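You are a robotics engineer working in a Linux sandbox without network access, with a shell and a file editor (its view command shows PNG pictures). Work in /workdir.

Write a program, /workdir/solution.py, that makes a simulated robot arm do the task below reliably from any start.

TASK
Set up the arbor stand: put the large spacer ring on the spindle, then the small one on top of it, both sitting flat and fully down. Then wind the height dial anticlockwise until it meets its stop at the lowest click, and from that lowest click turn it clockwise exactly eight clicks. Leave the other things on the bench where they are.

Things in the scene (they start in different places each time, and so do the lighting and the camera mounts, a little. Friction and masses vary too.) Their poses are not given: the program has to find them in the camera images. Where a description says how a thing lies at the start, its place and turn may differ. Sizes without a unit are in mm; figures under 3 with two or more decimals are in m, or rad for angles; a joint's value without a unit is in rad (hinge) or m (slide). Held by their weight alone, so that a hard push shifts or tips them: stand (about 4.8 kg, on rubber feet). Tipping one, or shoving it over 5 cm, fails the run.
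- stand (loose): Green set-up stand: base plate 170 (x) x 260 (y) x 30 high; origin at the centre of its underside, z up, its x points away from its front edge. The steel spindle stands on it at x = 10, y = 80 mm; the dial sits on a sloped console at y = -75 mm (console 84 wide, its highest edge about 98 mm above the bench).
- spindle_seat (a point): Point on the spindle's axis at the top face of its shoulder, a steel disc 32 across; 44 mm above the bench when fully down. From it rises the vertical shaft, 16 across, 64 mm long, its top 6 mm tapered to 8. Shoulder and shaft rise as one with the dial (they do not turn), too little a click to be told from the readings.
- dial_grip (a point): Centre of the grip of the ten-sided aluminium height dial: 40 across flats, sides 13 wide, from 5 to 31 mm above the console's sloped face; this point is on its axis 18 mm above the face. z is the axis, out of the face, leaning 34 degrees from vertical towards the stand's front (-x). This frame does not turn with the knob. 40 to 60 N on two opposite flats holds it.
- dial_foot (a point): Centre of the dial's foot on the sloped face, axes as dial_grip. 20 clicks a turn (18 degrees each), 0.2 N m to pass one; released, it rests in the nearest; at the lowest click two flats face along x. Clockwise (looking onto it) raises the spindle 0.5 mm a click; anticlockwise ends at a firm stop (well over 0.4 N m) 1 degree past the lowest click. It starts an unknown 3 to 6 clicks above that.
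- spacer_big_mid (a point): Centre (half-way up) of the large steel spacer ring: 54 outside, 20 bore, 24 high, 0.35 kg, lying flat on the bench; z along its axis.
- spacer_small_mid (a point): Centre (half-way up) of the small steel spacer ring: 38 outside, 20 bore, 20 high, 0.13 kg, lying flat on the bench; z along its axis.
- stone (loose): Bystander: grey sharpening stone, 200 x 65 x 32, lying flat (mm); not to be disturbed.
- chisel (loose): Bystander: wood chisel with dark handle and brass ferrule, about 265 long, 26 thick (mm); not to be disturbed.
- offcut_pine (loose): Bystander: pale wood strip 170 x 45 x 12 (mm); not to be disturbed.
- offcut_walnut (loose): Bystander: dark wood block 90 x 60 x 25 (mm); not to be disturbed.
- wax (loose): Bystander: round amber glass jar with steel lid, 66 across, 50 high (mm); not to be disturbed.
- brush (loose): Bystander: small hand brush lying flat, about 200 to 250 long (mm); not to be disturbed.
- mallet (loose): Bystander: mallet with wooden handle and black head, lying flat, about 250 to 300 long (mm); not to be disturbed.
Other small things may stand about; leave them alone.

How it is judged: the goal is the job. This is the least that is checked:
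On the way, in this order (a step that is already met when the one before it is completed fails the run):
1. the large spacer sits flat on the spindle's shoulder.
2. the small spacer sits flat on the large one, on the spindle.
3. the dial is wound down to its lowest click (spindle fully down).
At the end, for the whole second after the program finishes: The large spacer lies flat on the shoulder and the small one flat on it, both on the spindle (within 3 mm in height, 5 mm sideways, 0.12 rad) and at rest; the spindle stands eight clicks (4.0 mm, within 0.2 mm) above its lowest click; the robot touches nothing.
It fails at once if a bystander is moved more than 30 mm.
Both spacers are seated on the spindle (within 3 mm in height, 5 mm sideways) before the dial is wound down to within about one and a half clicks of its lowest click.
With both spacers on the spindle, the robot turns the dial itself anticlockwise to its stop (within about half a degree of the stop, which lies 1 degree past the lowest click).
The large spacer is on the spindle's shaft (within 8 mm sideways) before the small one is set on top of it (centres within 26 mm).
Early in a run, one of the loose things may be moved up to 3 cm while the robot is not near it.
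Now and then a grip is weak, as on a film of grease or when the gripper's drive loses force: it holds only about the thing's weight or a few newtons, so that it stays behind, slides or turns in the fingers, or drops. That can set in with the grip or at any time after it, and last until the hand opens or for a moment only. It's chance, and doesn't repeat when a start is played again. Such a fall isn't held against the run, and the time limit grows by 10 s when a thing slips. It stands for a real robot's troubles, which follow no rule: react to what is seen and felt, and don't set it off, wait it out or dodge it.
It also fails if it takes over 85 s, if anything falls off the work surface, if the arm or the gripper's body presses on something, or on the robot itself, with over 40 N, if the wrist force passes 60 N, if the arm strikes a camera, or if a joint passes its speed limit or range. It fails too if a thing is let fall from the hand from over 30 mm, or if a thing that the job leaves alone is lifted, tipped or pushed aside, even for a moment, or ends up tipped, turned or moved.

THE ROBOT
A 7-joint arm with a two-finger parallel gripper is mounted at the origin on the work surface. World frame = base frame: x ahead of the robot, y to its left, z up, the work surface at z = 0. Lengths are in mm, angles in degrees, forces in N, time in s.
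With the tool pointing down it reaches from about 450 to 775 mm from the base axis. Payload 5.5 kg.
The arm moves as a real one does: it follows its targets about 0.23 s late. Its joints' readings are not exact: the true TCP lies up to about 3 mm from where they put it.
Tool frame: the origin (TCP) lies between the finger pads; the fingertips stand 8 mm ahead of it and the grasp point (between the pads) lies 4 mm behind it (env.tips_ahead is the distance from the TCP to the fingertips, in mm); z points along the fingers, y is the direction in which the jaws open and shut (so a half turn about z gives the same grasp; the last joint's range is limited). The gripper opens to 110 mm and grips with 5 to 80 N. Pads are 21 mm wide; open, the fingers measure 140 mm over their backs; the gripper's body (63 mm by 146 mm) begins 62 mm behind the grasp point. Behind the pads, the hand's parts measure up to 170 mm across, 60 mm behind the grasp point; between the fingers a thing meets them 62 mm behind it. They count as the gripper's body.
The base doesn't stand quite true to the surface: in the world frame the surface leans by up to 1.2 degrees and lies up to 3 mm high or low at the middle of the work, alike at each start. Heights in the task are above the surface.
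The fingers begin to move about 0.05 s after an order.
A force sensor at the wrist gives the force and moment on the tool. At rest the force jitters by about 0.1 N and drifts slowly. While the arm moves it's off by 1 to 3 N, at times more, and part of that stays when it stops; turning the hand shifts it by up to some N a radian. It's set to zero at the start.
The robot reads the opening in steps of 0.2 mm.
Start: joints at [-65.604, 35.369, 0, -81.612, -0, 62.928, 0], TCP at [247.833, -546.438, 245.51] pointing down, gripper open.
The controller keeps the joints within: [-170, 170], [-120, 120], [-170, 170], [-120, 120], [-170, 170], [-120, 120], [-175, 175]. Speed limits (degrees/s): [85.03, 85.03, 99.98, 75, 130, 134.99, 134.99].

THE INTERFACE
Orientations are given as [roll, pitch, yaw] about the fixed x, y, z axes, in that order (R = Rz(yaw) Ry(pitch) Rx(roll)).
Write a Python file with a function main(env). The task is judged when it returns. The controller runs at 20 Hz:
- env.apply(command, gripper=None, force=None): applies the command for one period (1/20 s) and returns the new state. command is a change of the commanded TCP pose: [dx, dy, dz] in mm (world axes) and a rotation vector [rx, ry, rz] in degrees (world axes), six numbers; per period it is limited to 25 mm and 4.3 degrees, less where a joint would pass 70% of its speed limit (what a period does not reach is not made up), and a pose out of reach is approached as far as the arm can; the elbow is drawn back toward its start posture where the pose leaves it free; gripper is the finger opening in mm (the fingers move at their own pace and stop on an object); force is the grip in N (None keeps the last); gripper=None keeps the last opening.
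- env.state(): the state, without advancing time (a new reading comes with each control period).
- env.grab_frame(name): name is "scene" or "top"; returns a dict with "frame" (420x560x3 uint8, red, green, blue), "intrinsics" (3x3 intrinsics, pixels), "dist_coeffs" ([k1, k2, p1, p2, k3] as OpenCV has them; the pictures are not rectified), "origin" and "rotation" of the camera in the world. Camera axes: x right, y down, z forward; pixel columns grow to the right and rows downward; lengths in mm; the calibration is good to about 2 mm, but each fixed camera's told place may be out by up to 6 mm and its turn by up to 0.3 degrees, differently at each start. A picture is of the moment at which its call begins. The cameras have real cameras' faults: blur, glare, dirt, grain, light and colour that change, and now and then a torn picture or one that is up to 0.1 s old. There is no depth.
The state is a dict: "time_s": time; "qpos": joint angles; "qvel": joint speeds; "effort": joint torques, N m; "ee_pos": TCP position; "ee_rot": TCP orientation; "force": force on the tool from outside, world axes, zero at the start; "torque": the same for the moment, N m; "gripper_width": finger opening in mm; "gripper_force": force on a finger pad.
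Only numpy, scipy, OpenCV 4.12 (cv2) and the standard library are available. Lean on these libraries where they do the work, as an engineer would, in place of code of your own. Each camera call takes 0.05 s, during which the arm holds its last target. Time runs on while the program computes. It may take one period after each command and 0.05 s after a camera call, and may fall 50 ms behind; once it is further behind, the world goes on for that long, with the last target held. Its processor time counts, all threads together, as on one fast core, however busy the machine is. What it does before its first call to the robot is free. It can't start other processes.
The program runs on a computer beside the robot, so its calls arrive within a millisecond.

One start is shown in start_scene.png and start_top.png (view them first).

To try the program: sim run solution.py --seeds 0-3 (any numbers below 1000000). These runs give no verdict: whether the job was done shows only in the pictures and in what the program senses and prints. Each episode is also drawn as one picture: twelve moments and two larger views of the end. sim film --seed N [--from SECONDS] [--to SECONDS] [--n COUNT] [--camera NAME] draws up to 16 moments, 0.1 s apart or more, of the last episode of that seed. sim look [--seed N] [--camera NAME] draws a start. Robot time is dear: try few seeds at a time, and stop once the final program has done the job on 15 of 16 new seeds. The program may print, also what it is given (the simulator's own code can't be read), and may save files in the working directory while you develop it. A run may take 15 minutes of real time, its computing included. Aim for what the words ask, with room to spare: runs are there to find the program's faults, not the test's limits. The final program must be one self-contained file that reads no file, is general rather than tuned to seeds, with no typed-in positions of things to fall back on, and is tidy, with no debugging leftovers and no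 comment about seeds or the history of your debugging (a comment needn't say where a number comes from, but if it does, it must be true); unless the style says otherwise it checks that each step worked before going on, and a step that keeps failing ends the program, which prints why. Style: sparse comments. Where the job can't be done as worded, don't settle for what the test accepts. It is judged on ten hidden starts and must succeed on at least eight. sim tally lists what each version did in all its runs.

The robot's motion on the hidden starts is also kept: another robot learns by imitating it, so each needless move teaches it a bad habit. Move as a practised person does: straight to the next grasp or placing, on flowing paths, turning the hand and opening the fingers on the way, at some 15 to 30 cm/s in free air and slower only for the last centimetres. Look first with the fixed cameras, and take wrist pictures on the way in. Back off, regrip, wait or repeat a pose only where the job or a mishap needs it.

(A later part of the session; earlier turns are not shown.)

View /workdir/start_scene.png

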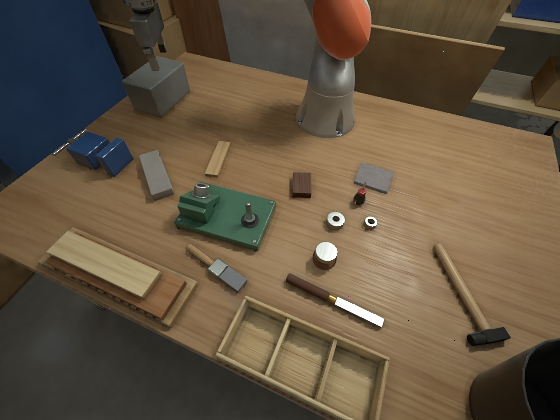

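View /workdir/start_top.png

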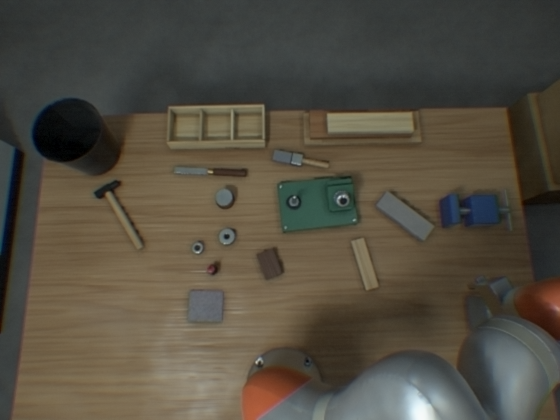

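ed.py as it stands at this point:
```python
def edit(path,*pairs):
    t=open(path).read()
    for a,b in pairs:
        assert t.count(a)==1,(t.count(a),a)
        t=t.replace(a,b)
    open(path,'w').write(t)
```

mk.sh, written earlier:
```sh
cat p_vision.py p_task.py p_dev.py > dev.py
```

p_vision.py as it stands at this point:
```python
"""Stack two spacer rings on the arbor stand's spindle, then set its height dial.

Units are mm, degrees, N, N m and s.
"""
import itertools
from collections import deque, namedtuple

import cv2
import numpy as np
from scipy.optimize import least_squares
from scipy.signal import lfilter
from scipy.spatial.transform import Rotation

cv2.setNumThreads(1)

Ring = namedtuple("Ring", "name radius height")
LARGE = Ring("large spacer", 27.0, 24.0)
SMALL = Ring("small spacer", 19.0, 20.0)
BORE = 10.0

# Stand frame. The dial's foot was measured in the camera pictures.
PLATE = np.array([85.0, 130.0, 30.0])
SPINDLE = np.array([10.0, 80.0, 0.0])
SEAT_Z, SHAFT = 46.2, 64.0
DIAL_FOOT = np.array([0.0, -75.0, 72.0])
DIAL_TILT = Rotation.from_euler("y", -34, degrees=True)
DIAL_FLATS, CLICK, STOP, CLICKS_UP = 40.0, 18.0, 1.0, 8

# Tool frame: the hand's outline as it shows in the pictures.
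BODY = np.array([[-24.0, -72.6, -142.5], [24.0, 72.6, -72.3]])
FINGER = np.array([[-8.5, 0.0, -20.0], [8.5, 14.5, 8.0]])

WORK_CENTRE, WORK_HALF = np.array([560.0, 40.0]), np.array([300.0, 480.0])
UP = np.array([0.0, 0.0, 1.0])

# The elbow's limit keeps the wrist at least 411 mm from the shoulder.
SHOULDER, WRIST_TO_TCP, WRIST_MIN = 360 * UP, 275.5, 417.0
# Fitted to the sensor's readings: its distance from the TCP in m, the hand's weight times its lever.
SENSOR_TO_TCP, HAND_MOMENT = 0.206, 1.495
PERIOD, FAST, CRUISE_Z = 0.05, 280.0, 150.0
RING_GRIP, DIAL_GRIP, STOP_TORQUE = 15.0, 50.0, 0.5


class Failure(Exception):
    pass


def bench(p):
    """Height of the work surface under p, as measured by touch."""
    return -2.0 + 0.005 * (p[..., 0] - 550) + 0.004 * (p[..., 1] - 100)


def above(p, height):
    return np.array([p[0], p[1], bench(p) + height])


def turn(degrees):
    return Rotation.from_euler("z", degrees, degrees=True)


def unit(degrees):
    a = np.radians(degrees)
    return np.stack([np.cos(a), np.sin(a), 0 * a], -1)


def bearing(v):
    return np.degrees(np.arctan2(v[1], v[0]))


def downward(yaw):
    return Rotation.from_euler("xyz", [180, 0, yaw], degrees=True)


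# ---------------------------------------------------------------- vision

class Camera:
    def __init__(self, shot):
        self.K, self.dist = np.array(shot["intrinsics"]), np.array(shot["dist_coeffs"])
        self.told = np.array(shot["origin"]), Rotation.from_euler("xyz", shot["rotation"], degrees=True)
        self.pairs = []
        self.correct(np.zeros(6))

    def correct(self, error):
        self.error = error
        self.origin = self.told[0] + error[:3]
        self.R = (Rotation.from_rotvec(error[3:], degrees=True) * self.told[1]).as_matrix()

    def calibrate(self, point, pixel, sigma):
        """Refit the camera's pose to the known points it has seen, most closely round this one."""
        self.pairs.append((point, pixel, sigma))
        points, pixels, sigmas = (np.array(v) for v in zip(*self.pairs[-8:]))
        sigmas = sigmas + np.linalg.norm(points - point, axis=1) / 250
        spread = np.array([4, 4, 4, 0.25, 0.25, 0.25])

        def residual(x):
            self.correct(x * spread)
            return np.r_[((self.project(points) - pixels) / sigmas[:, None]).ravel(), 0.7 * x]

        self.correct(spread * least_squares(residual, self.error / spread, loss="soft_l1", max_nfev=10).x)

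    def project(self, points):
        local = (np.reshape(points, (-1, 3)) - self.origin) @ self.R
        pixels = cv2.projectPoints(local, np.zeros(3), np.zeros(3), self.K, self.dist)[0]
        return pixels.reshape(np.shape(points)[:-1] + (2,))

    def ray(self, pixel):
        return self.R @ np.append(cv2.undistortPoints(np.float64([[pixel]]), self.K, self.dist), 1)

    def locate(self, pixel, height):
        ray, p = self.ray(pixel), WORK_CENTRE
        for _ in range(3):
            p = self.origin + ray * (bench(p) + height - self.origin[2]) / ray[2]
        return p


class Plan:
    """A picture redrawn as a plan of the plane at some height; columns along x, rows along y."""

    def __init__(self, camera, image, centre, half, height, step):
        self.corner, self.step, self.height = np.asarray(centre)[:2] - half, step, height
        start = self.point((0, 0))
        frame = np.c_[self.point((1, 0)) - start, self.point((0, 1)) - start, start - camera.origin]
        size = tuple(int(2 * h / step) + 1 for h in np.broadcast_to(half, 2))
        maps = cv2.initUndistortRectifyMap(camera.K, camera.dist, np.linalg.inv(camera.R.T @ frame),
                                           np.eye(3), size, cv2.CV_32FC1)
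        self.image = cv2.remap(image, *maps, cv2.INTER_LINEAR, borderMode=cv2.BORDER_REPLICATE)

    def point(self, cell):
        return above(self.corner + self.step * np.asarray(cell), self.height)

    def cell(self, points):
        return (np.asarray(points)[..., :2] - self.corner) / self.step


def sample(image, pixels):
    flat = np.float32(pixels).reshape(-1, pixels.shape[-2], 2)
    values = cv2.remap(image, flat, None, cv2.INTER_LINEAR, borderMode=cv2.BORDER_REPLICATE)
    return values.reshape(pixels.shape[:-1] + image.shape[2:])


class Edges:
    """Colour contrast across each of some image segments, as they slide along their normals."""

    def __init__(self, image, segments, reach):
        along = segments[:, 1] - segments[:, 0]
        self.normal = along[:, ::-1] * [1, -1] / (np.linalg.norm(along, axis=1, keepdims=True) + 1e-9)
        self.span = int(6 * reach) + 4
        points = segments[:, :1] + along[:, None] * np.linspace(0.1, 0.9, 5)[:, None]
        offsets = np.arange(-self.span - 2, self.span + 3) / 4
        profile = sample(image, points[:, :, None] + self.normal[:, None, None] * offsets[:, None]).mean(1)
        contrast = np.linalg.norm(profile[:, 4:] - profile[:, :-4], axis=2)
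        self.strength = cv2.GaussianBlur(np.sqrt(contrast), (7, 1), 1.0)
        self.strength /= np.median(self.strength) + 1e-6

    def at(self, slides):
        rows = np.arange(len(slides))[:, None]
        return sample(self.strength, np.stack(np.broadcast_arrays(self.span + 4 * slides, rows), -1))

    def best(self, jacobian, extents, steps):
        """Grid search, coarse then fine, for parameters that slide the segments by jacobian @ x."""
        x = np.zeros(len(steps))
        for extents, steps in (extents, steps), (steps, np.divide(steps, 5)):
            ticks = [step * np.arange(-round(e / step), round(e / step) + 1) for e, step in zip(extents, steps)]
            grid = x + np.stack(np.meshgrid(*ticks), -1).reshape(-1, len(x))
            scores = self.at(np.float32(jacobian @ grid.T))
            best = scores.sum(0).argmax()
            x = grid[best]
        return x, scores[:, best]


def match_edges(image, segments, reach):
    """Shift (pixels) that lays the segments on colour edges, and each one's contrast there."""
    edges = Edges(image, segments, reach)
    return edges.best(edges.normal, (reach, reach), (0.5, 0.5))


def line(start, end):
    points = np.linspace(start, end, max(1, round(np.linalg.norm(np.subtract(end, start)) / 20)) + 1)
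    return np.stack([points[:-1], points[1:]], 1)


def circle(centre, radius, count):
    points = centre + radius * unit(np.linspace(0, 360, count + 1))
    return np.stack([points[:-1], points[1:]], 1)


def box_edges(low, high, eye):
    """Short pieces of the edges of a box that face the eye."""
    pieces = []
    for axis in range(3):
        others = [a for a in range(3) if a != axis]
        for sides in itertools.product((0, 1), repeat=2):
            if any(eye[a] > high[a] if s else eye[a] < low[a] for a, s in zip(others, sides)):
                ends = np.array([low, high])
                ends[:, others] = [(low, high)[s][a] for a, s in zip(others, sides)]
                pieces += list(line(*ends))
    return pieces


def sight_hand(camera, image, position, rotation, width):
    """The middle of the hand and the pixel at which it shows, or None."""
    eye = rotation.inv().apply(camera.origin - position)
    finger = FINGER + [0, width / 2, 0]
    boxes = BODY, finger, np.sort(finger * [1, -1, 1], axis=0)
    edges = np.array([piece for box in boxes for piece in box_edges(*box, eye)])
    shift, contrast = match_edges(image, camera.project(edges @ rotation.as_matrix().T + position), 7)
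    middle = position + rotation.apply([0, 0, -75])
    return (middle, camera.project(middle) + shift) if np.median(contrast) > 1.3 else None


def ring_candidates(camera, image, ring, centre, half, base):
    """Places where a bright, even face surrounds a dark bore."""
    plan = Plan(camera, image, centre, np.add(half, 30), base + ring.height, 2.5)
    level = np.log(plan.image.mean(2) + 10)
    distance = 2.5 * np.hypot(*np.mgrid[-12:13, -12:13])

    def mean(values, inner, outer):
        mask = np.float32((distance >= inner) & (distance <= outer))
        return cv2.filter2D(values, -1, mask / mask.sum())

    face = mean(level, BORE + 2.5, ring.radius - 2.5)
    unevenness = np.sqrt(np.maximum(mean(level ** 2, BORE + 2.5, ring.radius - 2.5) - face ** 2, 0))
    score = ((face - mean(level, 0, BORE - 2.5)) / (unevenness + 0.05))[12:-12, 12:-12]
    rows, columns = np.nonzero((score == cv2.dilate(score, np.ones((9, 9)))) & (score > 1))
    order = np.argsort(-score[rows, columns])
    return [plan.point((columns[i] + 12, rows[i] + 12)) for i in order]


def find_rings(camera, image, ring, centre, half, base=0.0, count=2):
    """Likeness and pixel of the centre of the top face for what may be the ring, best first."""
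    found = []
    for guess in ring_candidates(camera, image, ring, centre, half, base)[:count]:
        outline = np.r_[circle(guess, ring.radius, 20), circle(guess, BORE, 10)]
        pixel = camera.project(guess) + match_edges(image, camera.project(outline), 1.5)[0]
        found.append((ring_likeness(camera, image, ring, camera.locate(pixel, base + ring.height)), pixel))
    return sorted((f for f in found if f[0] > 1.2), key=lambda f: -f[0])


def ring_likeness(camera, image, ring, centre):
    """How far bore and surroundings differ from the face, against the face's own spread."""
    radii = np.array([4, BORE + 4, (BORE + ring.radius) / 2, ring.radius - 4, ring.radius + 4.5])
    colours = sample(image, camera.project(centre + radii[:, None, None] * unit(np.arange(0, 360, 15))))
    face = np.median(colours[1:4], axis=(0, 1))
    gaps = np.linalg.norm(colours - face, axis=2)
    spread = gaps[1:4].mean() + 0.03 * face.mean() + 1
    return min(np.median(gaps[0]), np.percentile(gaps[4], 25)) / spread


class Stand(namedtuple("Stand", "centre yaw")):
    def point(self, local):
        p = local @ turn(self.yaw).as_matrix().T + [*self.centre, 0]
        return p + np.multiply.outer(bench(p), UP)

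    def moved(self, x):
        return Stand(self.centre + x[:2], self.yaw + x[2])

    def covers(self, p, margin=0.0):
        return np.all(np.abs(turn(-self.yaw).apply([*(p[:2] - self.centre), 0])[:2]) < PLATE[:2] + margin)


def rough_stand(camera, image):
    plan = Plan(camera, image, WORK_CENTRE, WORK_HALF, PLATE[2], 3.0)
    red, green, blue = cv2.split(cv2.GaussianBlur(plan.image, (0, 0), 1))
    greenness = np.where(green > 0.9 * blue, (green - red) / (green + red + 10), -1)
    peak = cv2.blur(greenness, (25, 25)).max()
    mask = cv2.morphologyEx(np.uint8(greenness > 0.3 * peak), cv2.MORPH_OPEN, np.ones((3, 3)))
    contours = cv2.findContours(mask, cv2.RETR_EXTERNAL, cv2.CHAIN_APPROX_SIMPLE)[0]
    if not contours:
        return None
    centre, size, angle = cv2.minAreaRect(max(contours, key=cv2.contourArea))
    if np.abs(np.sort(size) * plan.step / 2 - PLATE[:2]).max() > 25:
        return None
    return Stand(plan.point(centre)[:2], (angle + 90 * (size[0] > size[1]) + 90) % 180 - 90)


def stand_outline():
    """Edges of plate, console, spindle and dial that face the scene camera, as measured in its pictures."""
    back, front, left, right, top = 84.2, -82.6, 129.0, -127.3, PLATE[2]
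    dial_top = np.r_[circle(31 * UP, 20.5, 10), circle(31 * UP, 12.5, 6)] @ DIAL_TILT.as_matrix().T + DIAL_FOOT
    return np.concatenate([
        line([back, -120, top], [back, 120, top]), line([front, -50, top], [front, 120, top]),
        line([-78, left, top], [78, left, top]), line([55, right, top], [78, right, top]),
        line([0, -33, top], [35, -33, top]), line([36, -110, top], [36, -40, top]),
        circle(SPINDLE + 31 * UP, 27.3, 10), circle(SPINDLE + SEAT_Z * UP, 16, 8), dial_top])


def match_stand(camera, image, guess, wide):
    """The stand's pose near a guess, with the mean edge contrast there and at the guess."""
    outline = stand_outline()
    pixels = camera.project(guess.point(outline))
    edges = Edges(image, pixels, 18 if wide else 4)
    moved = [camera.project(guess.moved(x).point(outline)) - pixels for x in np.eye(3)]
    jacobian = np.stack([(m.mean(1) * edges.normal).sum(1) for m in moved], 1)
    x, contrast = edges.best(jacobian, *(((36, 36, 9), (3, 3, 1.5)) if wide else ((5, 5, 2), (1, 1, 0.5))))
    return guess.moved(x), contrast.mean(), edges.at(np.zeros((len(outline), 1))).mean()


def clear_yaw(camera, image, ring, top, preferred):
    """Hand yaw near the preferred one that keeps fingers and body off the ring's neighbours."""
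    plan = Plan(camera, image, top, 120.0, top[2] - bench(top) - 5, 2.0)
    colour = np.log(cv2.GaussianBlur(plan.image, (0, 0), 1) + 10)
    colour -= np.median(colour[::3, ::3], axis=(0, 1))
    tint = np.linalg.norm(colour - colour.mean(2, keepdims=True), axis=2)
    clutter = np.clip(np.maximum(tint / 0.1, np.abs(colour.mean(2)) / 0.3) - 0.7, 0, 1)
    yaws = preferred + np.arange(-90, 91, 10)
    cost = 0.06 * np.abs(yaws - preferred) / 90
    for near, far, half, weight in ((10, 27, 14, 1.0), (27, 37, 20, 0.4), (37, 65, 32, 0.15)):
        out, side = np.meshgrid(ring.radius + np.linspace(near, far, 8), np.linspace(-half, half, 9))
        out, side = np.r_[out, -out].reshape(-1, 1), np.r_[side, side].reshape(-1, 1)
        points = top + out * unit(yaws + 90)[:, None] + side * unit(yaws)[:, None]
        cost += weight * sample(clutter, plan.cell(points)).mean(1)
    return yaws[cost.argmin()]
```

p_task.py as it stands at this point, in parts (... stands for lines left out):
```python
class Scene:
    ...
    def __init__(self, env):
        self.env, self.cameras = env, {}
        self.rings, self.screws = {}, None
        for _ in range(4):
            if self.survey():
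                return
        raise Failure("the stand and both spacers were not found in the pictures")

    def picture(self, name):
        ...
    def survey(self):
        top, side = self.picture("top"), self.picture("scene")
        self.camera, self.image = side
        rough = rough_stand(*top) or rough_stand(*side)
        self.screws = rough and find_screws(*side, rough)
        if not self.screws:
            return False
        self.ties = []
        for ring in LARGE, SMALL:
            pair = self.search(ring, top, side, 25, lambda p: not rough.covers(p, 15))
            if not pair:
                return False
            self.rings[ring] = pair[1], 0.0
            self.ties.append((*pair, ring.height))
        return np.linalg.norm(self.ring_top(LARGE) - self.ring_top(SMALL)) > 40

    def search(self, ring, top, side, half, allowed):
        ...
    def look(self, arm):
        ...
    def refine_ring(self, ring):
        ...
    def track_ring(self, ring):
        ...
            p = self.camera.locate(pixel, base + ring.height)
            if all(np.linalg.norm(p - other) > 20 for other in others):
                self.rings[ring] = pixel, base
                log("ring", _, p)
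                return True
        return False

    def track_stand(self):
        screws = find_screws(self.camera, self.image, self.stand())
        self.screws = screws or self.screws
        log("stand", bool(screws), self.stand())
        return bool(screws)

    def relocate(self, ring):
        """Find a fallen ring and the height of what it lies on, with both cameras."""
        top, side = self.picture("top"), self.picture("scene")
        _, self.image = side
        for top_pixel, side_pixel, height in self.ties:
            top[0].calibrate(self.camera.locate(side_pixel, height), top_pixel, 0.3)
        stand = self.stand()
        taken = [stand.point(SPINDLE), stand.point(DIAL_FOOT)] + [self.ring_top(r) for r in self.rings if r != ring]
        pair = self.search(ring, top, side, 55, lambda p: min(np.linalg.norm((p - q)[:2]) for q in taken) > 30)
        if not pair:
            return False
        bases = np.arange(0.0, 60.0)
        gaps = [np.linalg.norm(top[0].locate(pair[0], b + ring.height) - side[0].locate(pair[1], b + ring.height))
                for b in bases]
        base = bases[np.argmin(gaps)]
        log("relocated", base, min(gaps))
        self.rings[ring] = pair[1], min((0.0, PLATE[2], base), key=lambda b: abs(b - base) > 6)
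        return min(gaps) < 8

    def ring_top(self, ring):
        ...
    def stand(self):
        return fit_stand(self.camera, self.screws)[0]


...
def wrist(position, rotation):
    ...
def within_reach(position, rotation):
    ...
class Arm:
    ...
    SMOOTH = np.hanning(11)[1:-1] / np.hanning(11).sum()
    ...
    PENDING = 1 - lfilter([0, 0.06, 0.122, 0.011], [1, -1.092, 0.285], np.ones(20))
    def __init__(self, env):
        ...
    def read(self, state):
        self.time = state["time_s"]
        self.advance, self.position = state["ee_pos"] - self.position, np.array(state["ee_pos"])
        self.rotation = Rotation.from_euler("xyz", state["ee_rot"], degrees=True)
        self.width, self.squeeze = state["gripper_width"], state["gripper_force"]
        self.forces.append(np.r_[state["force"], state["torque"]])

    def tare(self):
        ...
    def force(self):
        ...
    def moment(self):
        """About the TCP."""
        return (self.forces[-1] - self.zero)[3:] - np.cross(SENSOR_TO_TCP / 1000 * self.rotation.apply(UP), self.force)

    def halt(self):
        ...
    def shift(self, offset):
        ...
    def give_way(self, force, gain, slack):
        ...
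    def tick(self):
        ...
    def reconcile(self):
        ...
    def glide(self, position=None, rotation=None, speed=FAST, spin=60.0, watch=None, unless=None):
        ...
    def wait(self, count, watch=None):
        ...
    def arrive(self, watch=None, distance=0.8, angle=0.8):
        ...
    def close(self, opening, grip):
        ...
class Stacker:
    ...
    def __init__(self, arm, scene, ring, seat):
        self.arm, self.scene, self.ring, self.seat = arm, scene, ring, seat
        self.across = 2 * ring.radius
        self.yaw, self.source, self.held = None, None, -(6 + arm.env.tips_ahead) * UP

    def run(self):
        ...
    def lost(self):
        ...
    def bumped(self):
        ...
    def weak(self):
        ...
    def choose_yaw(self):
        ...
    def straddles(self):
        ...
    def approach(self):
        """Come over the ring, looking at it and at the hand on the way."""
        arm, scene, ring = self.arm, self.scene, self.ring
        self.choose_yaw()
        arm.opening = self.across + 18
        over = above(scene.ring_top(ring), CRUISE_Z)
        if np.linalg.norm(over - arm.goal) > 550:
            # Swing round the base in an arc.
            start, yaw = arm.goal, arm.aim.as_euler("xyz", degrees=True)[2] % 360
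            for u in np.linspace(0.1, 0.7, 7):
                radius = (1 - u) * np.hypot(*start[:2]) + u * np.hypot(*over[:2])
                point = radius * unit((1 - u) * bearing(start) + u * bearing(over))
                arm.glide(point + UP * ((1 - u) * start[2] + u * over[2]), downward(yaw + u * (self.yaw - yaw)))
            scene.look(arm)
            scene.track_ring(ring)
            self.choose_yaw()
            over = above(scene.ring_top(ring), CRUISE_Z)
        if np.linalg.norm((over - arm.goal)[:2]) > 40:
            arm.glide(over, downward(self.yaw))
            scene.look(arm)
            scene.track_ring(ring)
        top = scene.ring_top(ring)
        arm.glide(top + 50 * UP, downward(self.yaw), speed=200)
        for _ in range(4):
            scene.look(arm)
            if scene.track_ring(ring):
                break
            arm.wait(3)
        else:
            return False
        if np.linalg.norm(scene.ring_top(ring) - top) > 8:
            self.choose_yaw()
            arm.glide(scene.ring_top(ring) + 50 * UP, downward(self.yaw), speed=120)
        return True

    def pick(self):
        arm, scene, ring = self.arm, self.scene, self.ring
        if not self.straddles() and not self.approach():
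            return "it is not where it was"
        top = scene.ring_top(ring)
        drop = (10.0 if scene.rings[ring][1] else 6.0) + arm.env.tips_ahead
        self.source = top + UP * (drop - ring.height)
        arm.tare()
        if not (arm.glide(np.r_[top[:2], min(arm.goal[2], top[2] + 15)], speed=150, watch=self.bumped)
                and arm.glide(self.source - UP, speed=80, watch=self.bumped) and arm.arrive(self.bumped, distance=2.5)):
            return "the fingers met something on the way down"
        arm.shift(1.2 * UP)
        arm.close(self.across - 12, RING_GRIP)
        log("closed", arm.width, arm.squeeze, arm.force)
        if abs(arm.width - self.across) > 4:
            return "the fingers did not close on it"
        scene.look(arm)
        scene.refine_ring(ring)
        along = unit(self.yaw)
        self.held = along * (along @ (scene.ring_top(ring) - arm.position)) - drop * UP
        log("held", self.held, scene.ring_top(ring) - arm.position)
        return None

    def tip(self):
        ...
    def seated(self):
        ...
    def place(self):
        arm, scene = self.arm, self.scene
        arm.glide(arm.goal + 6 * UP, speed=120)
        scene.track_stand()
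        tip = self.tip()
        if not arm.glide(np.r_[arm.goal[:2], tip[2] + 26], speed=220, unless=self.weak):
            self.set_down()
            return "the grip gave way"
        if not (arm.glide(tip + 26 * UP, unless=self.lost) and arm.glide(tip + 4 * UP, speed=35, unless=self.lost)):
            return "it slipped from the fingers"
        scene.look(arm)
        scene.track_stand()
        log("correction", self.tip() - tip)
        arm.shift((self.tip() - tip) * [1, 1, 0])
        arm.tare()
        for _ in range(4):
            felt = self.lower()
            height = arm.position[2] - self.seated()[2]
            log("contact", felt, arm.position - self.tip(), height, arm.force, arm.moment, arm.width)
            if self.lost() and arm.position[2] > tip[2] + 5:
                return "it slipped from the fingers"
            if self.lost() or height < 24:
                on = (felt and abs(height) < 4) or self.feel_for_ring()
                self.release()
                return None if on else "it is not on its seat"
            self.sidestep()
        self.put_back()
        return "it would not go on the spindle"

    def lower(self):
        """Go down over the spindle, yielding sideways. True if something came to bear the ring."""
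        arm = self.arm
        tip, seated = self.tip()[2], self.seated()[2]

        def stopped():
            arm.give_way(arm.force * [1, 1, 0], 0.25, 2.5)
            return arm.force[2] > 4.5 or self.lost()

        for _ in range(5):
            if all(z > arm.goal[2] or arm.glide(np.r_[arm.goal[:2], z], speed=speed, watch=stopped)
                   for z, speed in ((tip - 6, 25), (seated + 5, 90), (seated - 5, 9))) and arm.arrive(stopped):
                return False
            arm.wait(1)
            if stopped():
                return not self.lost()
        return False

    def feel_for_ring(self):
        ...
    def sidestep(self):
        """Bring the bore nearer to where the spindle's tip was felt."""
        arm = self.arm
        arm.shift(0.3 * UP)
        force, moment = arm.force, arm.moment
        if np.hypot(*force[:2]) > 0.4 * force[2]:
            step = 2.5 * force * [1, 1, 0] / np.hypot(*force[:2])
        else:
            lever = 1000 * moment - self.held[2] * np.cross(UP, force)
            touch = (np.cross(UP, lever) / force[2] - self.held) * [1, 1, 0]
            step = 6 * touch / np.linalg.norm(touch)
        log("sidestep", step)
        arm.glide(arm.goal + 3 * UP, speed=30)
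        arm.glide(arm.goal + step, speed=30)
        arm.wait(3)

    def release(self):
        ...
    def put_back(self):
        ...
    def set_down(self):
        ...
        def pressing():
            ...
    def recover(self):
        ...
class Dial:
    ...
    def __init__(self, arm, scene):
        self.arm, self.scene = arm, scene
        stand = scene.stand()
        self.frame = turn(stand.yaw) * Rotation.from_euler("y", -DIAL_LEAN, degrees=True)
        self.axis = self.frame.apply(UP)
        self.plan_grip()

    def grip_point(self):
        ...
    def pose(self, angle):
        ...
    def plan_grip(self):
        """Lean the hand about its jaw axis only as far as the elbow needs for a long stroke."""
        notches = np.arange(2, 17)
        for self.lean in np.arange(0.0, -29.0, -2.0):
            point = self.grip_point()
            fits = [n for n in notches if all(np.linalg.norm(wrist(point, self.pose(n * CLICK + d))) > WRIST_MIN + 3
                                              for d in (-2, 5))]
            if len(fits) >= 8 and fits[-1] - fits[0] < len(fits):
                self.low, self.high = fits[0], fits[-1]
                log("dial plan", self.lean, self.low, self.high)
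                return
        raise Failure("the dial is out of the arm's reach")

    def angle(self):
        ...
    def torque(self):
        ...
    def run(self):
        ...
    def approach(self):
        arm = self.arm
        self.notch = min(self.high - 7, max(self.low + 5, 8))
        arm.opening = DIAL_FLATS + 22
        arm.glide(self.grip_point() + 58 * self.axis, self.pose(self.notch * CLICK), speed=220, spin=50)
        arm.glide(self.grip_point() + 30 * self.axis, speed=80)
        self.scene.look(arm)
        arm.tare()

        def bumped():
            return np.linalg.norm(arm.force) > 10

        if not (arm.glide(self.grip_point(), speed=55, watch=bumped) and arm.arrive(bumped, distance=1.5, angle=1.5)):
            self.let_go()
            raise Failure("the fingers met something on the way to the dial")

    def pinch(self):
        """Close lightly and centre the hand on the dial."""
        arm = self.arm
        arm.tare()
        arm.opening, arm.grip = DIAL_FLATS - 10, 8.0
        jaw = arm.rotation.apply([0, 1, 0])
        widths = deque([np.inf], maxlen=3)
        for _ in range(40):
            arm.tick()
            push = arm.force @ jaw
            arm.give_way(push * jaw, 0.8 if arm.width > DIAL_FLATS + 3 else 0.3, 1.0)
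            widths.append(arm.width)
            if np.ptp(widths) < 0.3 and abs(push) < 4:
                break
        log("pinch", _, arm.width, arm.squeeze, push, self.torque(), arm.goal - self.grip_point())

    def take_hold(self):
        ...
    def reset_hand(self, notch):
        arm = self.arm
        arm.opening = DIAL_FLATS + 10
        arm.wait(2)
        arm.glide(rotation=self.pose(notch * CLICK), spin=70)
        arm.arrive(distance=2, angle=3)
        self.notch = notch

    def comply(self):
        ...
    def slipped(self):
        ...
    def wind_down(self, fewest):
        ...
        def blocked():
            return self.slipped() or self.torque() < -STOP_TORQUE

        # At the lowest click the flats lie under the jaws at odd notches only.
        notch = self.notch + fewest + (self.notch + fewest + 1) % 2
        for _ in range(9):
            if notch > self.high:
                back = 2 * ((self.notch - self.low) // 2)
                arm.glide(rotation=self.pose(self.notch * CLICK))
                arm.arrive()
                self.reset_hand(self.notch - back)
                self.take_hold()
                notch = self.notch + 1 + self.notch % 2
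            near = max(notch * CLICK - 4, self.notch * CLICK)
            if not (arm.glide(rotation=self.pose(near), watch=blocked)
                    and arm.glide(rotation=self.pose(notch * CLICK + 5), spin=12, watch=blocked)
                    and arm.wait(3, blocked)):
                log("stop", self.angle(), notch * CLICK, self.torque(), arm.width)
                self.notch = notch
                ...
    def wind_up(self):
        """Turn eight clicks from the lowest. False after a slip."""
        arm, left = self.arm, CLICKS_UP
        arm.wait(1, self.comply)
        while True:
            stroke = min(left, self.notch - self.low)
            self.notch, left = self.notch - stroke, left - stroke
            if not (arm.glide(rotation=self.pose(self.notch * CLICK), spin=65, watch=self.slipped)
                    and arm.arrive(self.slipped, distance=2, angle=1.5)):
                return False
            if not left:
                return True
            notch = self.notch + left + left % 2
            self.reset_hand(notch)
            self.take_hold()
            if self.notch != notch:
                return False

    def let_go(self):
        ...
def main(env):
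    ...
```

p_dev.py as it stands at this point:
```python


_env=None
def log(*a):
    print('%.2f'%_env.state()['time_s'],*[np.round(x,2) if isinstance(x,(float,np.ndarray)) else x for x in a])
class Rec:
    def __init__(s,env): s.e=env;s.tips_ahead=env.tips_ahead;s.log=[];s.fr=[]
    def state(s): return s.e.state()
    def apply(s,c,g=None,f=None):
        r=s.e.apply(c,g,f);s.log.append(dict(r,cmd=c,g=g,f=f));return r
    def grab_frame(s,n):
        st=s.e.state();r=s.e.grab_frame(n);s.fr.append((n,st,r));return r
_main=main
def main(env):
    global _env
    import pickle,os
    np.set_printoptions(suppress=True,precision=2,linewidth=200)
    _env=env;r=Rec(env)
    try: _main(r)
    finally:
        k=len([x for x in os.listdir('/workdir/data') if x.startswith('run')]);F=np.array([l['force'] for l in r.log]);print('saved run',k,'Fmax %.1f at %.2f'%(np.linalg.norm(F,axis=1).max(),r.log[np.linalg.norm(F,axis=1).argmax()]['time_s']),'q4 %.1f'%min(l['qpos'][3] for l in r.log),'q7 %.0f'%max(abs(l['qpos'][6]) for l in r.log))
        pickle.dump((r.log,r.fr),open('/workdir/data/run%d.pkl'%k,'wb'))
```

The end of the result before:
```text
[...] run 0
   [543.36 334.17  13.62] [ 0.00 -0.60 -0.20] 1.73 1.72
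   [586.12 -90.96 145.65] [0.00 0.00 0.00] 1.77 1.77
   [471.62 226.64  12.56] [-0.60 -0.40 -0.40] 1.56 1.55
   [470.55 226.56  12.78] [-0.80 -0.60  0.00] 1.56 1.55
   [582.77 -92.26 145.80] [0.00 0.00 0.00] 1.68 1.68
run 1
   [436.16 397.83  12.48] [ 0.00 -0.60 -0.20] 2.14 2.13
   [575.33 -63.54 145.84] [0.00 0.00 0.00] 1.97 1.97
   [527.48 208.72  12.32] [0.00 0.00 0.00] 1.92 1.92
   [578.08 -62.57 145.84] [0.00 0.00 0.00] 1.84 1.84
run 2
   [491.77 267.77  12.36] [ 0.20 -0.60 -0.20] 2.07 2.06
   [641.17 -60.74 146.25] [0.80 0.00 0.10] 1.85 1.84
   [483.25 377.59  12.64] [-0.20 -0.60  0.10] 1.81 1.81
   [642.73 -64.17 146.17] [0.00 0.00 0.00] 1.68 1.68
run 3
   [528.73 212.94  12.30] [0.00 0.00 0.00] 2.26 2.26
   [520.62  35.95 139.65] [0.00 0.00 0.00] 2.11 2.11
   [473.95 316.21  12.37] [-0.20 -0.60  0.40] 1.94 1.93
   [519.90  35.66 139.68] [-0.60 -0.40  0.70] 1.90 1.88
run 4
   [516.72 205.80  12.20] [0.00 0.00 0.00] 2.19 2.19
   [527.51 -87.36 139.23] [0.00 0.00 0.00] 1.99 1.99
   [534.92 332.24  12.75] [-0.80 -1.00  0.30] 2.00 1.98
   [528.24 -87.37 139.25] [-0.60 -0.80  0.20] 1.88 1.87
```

```bash
cd /workdir; python3 - <<'E'
from ed import edit
edit('p_vision.py',
('''        self.strength = cv2.GaussianBlur(np.sqrt(contrast), (7, 1), 1.0)
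        self.strength /= np.median(self.strength) + 1e-6
''','''        strength = cv2.GaussianBlur(np.sqrt(contrast), (0, 0), blur, sigmaY=0.01)
        strength /= np.median(strength) + 1e-6
        self.strength = cv2.resize(strength, None, fx=5, fy=1, interpolation=cv2.INTER_CUBIC)
'''),
("segments, reach):\n        along","segments, reach, blur=1.0):\n        along"),
('''        rows = np.arange(len(slides))[:, None]
        return sample(self.strength, np.stack(np.broadcast_arrays(self.span + 4 * slides, rows), -1))
''','''        columns = np.clip(5 * self.span + 2.5 + 20 * slides, 0, self.strength.shape[1] - 1)
        return np.take_along_axis(self.strength, columns.astype(int), 1)
'''),
("self.at(np.float32(jacobian @ grid.T))","self.at(np.einsum(\"ij,kj->ik\", jacobian, grid))"),
('''def match_stand(camera, image, guess, wide):
    """The stand's pose near a guess, with the mean edge contrast there and at the guess."""
    outline = stand_outline()
    pixels = camera.project(guess.point(outline))
    edges = Edges(image, pixels, 18 if wide else 4)
    moved = [camera.project(guess.moved(x).point(outline)) - pixels for x in np.eye(3)]
    jacobian = np.stack([(m.mean(1) * edges.normal).sum(1) for m in moved], 1)
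    x, contrast = edges.best(jacobian, *(((36, 36, 9), (3, 3, 1.5)) if wide else ((5, 5, 2), (1, 1, 0.5))))
    return guess.moved(x), contrast.mean(), edges.at(np.zeros((len(outline), 1))).mean()
''','''def match_stand(camera, image, stand, wide):
    """The stand's pose near the one given, and the mean contrast of its edges there."""
    outline = stand_outline()
    stages = [(16, 2.5, (33, 33, 8), (3, 3, 2))] * wide + [(4, 1.0, (5, 5, 2), (1, 1, 0.5))]
    for reach, blur, extents, steps in stages:
        pixels = camera.project(stand.point(outline))
        edges = Edges(image, pixels, reach, blur)
        moved = [camera.project(stand.moved(x).point(outline)) - pixels for x in np.eye(3)]
        jacobian = np.stack([(m.mean(1) * edges.normal).sum(1) for m in moved], 1)
        x, contrast = edges.best(jacobian, extents, steps)
        stand = stand.moved(x)
    return stand, contrast.mean()
'''))
t=open('p_task.py').read()
a=t.index('    def track_stand');b=t.index('    def relocate')
t=t[:a]+'''    def track_stand(self):
        """Take a new pose for the stand only if the picture shows that it has moved."""
        known = self.stand()
        near, contrast = match_stand(self.camera, self.image, known, 0)
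        far, other = match_stand(self.camera, self.image, known, 1)
        if other > 1.08 * contrast:
            near = match_stand(self.camera, self.image, far, 1)[0]
        log("stand", contrast, other, near.centre - known.centre, near.yaw - known.yaw)
        if np.linalg.norm(near.point(MARKS) - known.point(MARKS), axis=1).max() > 2.5:
            self.marks = self.camera.project(near.point(MARKS))

'''+t[b:]
open('p_task.py','w').write(t)
edit('p_vision.py',("SPINDLE = ","MARKS = np.array([[10.0, 80.0, 70.0], [10.0, -75.0, 70.0]])\nSPINDLE = "))
edit('p_task.py',
("self.rings, self.screws = {}, None","self.rings, self.marks, self.ties = {}, None, []"),
('''        self.screws = rough and find_screws(*side, rough)
        if not self.screws:
            return False
        self.ties = []
''','''        if not rough:
            return False
        stand, contrast = match_stand(*side, rough, 1)
        log("survey", stand, contrast)
        if contrast < 1.5 or np.linalg.norm(stand.centre - rough.centre) > 25:
            return False
        self.marks, self.ties = self.camera.project(stand.point(MARKS)), []
'''),
('''        return fit_stand(self.camera, self.screws)[0]
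''','''        spindle, dial = (self.camera.locate(pixel, mark[2]) for pixel, mark in zip(self.marks, MARKS))
        yaw = bearing(spindle - dial) - 90
        return Stand(((spindle + dial) / 2 - turn(yaw).apply(MARKS.mean(0)))[:2], yaw)
'''),
('turn(stand.yaw) * Rotation.from_euler("y", -DIAL_LEAN, degrees=True)','turn(stand.yaw) * DIAL_TILT'),
('''        self.forces.append(np.r_[state["force"], state["torque"]])
''','''        along = self.rotation.apply(UP)
        moment = state["torque"] - np.cross(along, SENSOR_TO_TCP * state["force"] - HAND_MOMENT * UP)
        self.forces.append(np.r_[state["force"], moment])
'''),
('''[3:] - np.cross(SENSOR_TO_TCP / 1000 * self.rotation.apply(UP), self.force)''','[3:]'),
# placing
('''        scene.look(arm)
        scene.track_stand()
        log("correction", self.tip() - tip)
        arm.shift((self.tip() - tip) * [1, 1, 0])
        arm.tare()
''','''        scene.look(arm)
        scene.track_stand()
        log("correction", self.tip() - tip)
        if np.linalg.norm(self.tip() - tip) < 5:
            arm.shift((self.tip() - tip) * [1, 1, 0])
        else:
            arm.halt()
            scene.look(arm)
            scene.track_stand()
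            arm.glide(self.tip() + 20 * UP, speed=100)
            arm.arrive(distance=2)
        arm.tare()
'''),
('''        tip, seated = self.tip()[2], self.seated()[2]

''','''        tip, seated = self.tip()[2], self.seated()[2]
        # A change of width shows that the ring has shifted in the fingers and may hang lower.
        sag = 12 if abs(arm.width - self.gripped) > 0.4 else 0
        legs = (tip - 6, 25), (seated + 5 + sag, 90), (seated + 5, 20), (seated - 5, 8)

'''),
('''            if all(z > arm.goal[2] or arm.glide(np.r_[arm.goal[:2], z], speed=speed, watch=stopped)
                   for z, speed in ((tip - 6, 25), (seated + 5, 90), (seated - 5, 9))) and arm.arrive(stopped):
                return False
''','''            if all(z > arm.goal[2] - 0.1 or arm.glide(np.r_[arm.goal[:2], z], speed=speed, watch=stopped)
                   for z, speed in legs) and arm.arrive(stopped):
                return False
            arm.shift(0.5 * UP)
'''),
("on = (felt and abs(height) < 4) or","on = (felt and height < 10) or"),
('''        arm.shift(0.3 * UP)
''',''),
('''        scene.refine_ring(ring)
''','''        scene.refine_ring(ring)
        self.gripped = arm.width
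'''),
("self.yaw, self.source, self.held = None, None, -(6 + arm.env.tips_ahead) * UP","self.yaw, self.source, self.gripped = None, None, None\n        self.held = -(6 + arm.env.tips_ahead) * UP"),
# dial
('''                log("dial plan"''','''                # A leaning hand swings the whole arm, which holds its path only when slow.
                self.spin = 65 / (1 + abs(self.lean) / 9)
                log("dial plan"'''),
("self.pose(near), watch=blocked","self.pose(near), spin=self.spin, watch=blocked"),
("spin=65, watch=self.slipped","spin=self.spin, watch=self.slipped"),
("arm.glide(rotation=self.pose(self.notch * CLICK))\n                arm.arrive()","arm.glide(rotation=self.pose(self.notch * CLICK), spin=self.spin)\n                arm.arrive(self.comply, distance=2, angle=1.5)"),
("spin=70)","spin=max(self.spin, 45))"),
('''                self.notch = notch
                return self.torque() < -STOP_TORQUE and abs(self.angle() - notch * CLICK - STOP) < 5''','''                self.notch = round(self.angle() / CLICK)
                at_stop = self.notch % 2 and abs(self.angle() - self.notch * CLICK - STOP) < 4
                return at_stop and not self.slipped()'''),
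('''            arm.give_way(push * jaw, 0.8 if arm.width > DIAL_FLATS + 3 else 0.3, 1.0)
''','''            arm.give_way(push * jaw, 0.6 if arm.width > DIAL_FLATS + 3 else 0.2, 1.0)
            self.comply()
'''),
("arm.arrive(bumped, distance=1.5, angle=1.5)","arm.arrive(bumped, distance=1.2, angle=1.5)"),
("arm.arrive(distance=2, angle=3)","arm.arrive(distance=2, angle=2)"),
)
edit('p_vision.py',("15.0, 50.0, 0.5","15.0, 48.0, 0.5"))
E
sh mk.sh; sed -i 's/    g,a,b=match_stand(c,im,g,True).*/    g,a=match_stand(c,im,g,1);return g,a,0/; s/h,a,b=match_stand(c,np.float32(f\[.frame.\]),g,False)/h,a=match_stand(c,np.float32(f["frame"]),g,1)/; s/wrong=match_stand([^;]*;//' t7.py; python3 t7.py
```

```text
0 [ 0.83  0.99 -0.16] [ 0.00 -0.20  0.20] 2.06 wrong 1.20 far 0.7 t 0.022
1 [-0.14 -0.65 -0.02] [0.00 0.00 0.00] 2.02 wrong 1.51 far 0.5 t 0.019
2 [ 0.95 -0.55 -0.23] [-0.20 -0.40  0.10] 2.10 wrong 1.49 far 0.5 t 0.019
3 [ 0.50 -0.69 -0.34] [0.00 0.00 0.00] 2.11 wrong 1.88 far 0.3 t 0.017
4 [ 0.72  0.38 -0.09] [ 0.00 -0.20  0.10] 2.03 wrong 1.49 far 2.9 t 0.018
5 [ 0.52  0.59 -0.16] [0.00 0.00 0.10] 2.01 wrong 1.20 far 0.2 t 0.018
6 [-0.07 -0.17 -0.67] [ 0.00  0.40 -0.10] 2.35 wrong 1.34 far 0.2 t 0.031
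7 [-0.11  0.06 -0.43] [0.00 0.00 0.00] 1.82 wrong 1.31 far 3.1 t 0.026
8 [ 0.15 -0.14 -0.24] [0.00 0.00 0.00] 2.13 wrong 1.51 far 0.4 t 0.019
9 [ 0.67  1.30 -1.09] [0.00 0.00 0.00] 2.22 wrong 1.36 far 0.4 t 0.018
10 [ 0.61  0.55 -0.67] [0.00 0.00 0.00] 2.06 wrong 1.28 far 0.4 t 0.019
11 [ 0.79 -0.66 -0.26] [0.00 0.00 0.00] 2.23 wrong 1.48 far 0.2 t 0.020
12 [-0.03  0.59  0.15] [0.00 0.00 0.00] 2.35 wrong 1.42 far 0.2 t 0.027
13 [ 0.12 -0.03 -0.14] [ 0.00 -0.20  0.00] 2.10 wrong 1.48 far 0.7 t 0.019
14 [-0.01 -0.31  0.27] [0.00 0.00 0.00] 1.87 wrong 1.27 far 0.2 t 0.019
15 [-0.38 -0.31  0.15] [0.00 0.00 0.00] 2.21 wrong 1.43 far 22.6 t 0.019
16 [ 0.47  0.65 -0.14] [0.00 0.20 0.10] 2.13 wrong 1.59 far 0.2 t 0.023
17 [ 1.08 -0.32 -0.48] [0.00 0.00 0.00] 2.21 wrong 1.41 far 0.2 t 0.018
18 [-0.14  0.47 -0.31] [0.00 0.00 0.00] 2.15 wrong 1.60 far 0.5 t 0.020
19 [ 0.31  0.80 -0.33] [0.00 0.00 0.00] 2.29 wrong 1.46 far 0.2 t 0.020
20 [ 0.21 -0.60 -0.62] [0.00 0.00 0.00] 1.93 wrong 1.50 far 0.8 t 0.025
21 [-1.61 -0.36 -0.13] [0.00 0.00 0.00] 2.04 wrong 1.43 far 0.2 t 0.024
22 [ 0.25 -0.46  0.29] [0.00 0.00 0.00] 2.08 wrong 1.53 far 0.2 t 0.021
23 [-0.52  0.07  0.01] [-0.20  0.00  0.00] 2.04 wrong 1.36 far 0.4 t 0.020
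24 [ 0.65  0.61 -0.32] [0.00 0.00 0.00] 2.12 wrong 1.47 far 5.4 t 0.021
25 [-1.02  0.39 -0.21] [0.00 0.00 0.00] 2.25 wrong 1.48 far 0.3 t 0.021
26 [ 0.70 -0.40 -0.24] [0.00 0.00 0.00] 2.36 wrong 1.55 far 0.4 t 0.030
27 [ 0.34 -0.08 -0.06] [0.00 0.00 0.00] 1.94 wrong 1.53 far 0.3 t 0.029
[ 0.21  0.06 -0.23] [0.59 0.55 0.29]
run 0
   [543.36 334.17  13.62] [ 0.40 -0.20  0.10] 1.74 0.00
   [586.12 -90.96 145.65] [0.40 0.40 0.30] 1.78 0.00
   [471.62 226.64  12.56] [-0.40  0.00 -0.30] 1.58 0.00
   [470.55 226.56  12.78] [-0.40  0.00  0.10] 1.57 0.00
   [582.77 -92.26 145.80] [0.20 0.80 0.00] 1.69 0.00
run 1
   [436.16 397.83  12.48] [ 0.00  0.00 -0.30] 2.15 0.00
   [575.33 -63.54 145.84] [ 0.00  0.20 -0.20] 1.98 0.00
   [527.48 208.72  12.32] [ 0.00  0.00 -0.30] 1.94 0.00
   [578.08 -62.57 145.84] [-0.20  0.20  0.10] 1.85 0.00
run 2
   [491.77 267.77  12.36] [ 0.00 -0.20  0.00] 2.07 0.00
   [641.17 -60.74 146.25] [0.60 0.40 0.20] 1.85 0.00
   [483.25 377.59  12.64] [-0.40 -0.40  0.20] 1.83 0.00
   [642.73 -64.17 146.17] [-0.20  0.20  0.40] 1.68 0.00
run 3
   [528.73 212.94  12.30] [-0.20 -0.40  0.10] 2.29 0.00
   [520.62  35.95 139.65] [-0.20 -0.40  0.10] 2.11 0.00
   [473.95 316.21  12.37] [-0.40 -0.60  0.30] 1.97 0.00
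   [519.90  35.66 139.68] [-0.60 -1.00  0.40] 1.89 0.00
run 4
   [516.72 205.80  12.20] [ 0.20 -0.20  0.20] 2.21 0.00
   [527.51 -87.36 139.23] [ 0.20 -0.20  0.20] 1.98 0.00
   [534.92 332.24  12.75] [-0.40 -1.60  0.40] 2.00 0.00
   [528.24 -87.37 139.25] [ 0.00 -1.20  0.30] 1.88 0.00
```

```bash
cd /workdir; python3 - <<'E'
from ed import edit
edit('p_task.py',
('''        far, other = match_stand(self.camera, self.image, known, 1)
        if other > 1.08 * contrast:
            near = match_stand(self.camera, self.image, far, 1)[0]
''','''        far, other = match_stand(self.camera, self.image, rough_stand(self.camera, self.image) or known, 1)
        if other > 1.08 * contrast:
            near = far
'''))
edit('p_dev.py',("k=len([x for x in os.listdir('/workdir/data') if x.startswith('run')])","import time;k=int(time.time()*10)%100000"))
E
sh mk.sh; sim run dev.py --seeds 8,11,20,21 > out.txt; cut -c1-170 out.txt | grep -v -E "^ +[0-9.]+ (hand.*\] $|ring|yaw)"
```

```text
seed 8: ran (37.48 s, 0.18 s of it while the program computed)
  peaks (forces smoothed over 0.04 s; joint_speed as a share of its limit): {'wrist_N': 26.14, 'joint_speed': 0.41}
  printed:
    0.10 survey Stand(centre=array([528.93, -49.05]), yaw=np.float64(6.309836959838867)) 2.2109566
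    5.23 closed 52.86 15.0 [-0.62 -1.36  1.25]
    5.28 refine [-0.4  0.1] 2.473747
    5.28 held [  1.07   0.16 -14.  ] [ 1.22 -0.84 10.04]
    5.33 stand 2.3154912 2.3170137 [-0.4 -0.2] 0.1
    7.28 stand 2.1319196 2.1425233 [-0.2  0. ] -0.1
    7.28 correction [ 0.67 -1.23 -0.  ]
    9.43 contact True [ -0.52   0.79 -64.37] -0.37 [-5.25  1.78 30.74] [-0.09 -0.16  0.02] 52.86
    12.78 closed 36.51 15.0 [-0.12 -0.8  -0.48]
    12.83 refine [-0.3 -0.2] 1.4808912
    12.83 held [ -0.18  -0.01 -14.  ] [-0.19  0.23  6.13]
    12.88 stand 2.0515964 2.046174 [-0.2 -0.4] 0.1
    15.23 stand 1.9903896 1.991371 [-0.4 -0.6] 0.0
    15.23 correction [ 1.29 -0.64  0.  ]
    16.73 contact True [ -0.85   0.42 -37.43] 2.57 [-3.3   1.81 25.9 ] [-0.02 -0.02 -0.  ] 36.29
    17.18 dial plan -16.0 4 12
    21.23 pinch 14 40.1 8.0 3.81 0.0 [2.52 0.23 2.15]
    25.13 stop 163.68 162.0 -0.68 39.65
    32.28 pinch 10 40.1 8.0 3.06 -0.08 [2.64 1.42 3.15]
    done: both spacers seated, dial eight clicks above its lowest
    saved run 68402 Fmax 27.1 at 9.43 q4 -118.7 q7 32
seed 11: ran (22.29 s, 0.14 s of it while the program computed)
  peaks (forces smoothed over 0.04 s; joint_speed as a share of its limit): {'wrist_N': 18.64, 'joint_speed': 0.35}
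  printed:
    0.10 survey Stand(centre=array([ 501.95, -169.23]), yaw=np.float64(-12.309928894042969)) 2.0589583
    3.49 hand [541.56  86.49 162.75] [-1.9 -1.1] [5.82 1.36] STALE
    5.24 closed 54.43 15.0 [-0.33 -1.54 -0.54]
    5.29 refine [-0.1  0. ] 3.1647856
    5.29 held [  1.4    0.48 -14.  ] [ 1.42  0.42 10.17]
    5.34 stand 2.1959186 2.1856928 [ 0.2 -0.2] 0.0
    7.69 stand 2.0339592 2.0268047 [ 0.2 -0.2] 0.0
    7.69 correction [-0.63 -2.32 -0.01]
    9.84 contact True [ -0.83   0.28 -64.48] -0.48 [-2.68  2.95 22.15] [-0.18 -0.07  0.02] 54.43
    12.39 hand [533.74 311.11 138.77] [-2.8 -2.1] [2.8  2.18] STALE
    13.64 closed 38.08 15.01 [ 0.05 -1.07 -1.34]
    13.69 refine [-0.1  0.1] 1.5243624
    13.69 held [  1.09   0.23 -14.  ] [ 1.24 -0.51  6.13]
    13.74 stand 2.0236619 2.0305827 [-0.2 -1.2] 0.4
    16.54 stand 1.910888 1.9046153 [-0.4 -1. ] 0.3
    16.54 correction [ 0.15 -1.32 -0.  ]
    stopped: the arm did not reach its target
    saved run 68281 Fmax 20.1 at 9.89 q4 -99.6 q7 28
seed 20: ran (31.43 s, 0.08 s of it while the program computed)
  peaks (forces smoothed over 0.04 s; joint_speed as a share of its limit): {'wrist_N': 22.94, 'joint_speed': 0.67}
  printed:
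    0.10 survey Stand(centre=array([636.92, -62.8 ]), yaw=np.float64(11.194757080078125)) 1.9263554
    5.13 closed 53.98 15.01 [ 0.91 -1.41 -0.15]
    5.18 refine [-0.4 -0.1] 2.400339
    5.18 held [ -0.09   0.   -14.  ] [-0.12 -1.19 10.04]
    5.23 stand 1.39712 1.940815 [-18.55  -8.48] -0.2
    7.33 stand 1.8399589 1.807647 [-0.2 -0.4] 0.0
    7.33 correction [ 1.54 -1.31  0.  ]
    9.33 contact True [ -1.01  -0.06 -63.27] 0.73 [-5.05  2.73 19.73] [-0.11 -0.16  0.01] 53.98
    12.73 closed 38.3 15.01 [ 0.22 -0.64  0.29]
    12.78 refine [-0.1  0. ] 1.5994875
    12.78 held [ -0.28  -0.02 -14.  ] [-0.24 -0.54  6.03]
    12.83 stand 1.8110708 1.8148469 [-0.8 -1. ] 0.6
    15.28 stand 1.7235326 1.7501878 [-0.8 -1.2] 0.8
    15.28 correction [ 1.38 -0.85  0.  ]
    17.83 contact True [ -0.95  -0.14 -42.14] -2.14 [-3.09  2.58 17.58] [-0.06  0.02  0.01] 36.29
    18.28 dial plan 0.0 2 16
    21.43 pinch 13 41.44 8.01 2.99 0.01 [0.54 2.04 1.13]
    22.88 pinch 10 40.1 8.01 -4.0 -0.05 [0.33 0.91 0.93]
    26.18 stop 271.01 270.0 -0.85 39.65
    done: both spacers seated, dial eight clicks above its lowest
    saved run 68477 Fmax 23.0 at 28.83 q4 -108.6 q7 104
seed 21: ran (30.49 s, 0.09 s of it while the program computed)
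  peaks (forces smoothed over 0.04 s; joint_speed as a share of its limit): {'wrist_N': 20.14, 'joint_speed': 0.57}
  printed:
    0.10 survey Stand(centre=array([ 544.75, -159.22]), yaw=np.float64(-10.619651794433594)) 2.0487688
    5.44 closed 53.98 15.0 [-0.06 -0.46 -0.07]
    5.49 refine [0.3 0.2] 2.472301
    5.49 held [ -0.46   0.25 -14.  ] [-0.72 -0.24 10.03]
    5.54 stand 2.1050508 2.108156 [-0.2  0.2] 0.1
    8.04 stand 1.8867263 1.892568 [0.  0.2] 0.1
    8.04 correction [1.7  0.34 0.01]
    10.19 contact True [ -1.05   0.16 -64.42] -0.42 [-4.59  1.39 23.8 ] [-0.09 -0.02 -0.01] 53.98
    13.94 closed 38.08 15.01 [ 0.81 -1.    0.4 ]
    13.99 refine [-0.1  0.1] 1.5371745
    13.99 held [  0.29   0.03 -14.  ] [ 0.34 -0.41  6.06]
    14.04 stand 1.8216033 1.8171688 [-0.6 -0.6] 0.4
    16.84 stand 1.6316631 1.6347787 [-0.6 -0.6] 0.3
    16.84 correction [ 0.92 -0.66  0.  ]
    18.69 contact True [ -1.02   0.22 -40.49] -0.49 [-4.42  2.39 21.6 ] [-0.23 -0.07 -0.01] 38.08
    19.14 dial plan 0.0 2 16
    22.19 pinch 4 41.44 8.02 -2.79 -0.02 [-0.18 -0.12  0.04]
    23.34 pinch 4 40.1 8.01 -3.32 -0.05 [-0.26 -0.21  0.05]
    25.29 stop 234.37 234.0 -0.66 39.65
    done: both spacers seated, dial eight clicks above its lowest
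    saved run 68288 Fmax 21.2 at 18.74 q4 -118.9 q7 58
seed 8 drawn, picture: /workdir/pics/film_39_8.png
seed 11 drawn, picture: /workdir/pics/film_39_11.png
seed 20 drawn, picture: /workdir/pics/film_39_20.png
seed 21 drawn, picture: /workdir/pics/film_39_21.png
4 run
```

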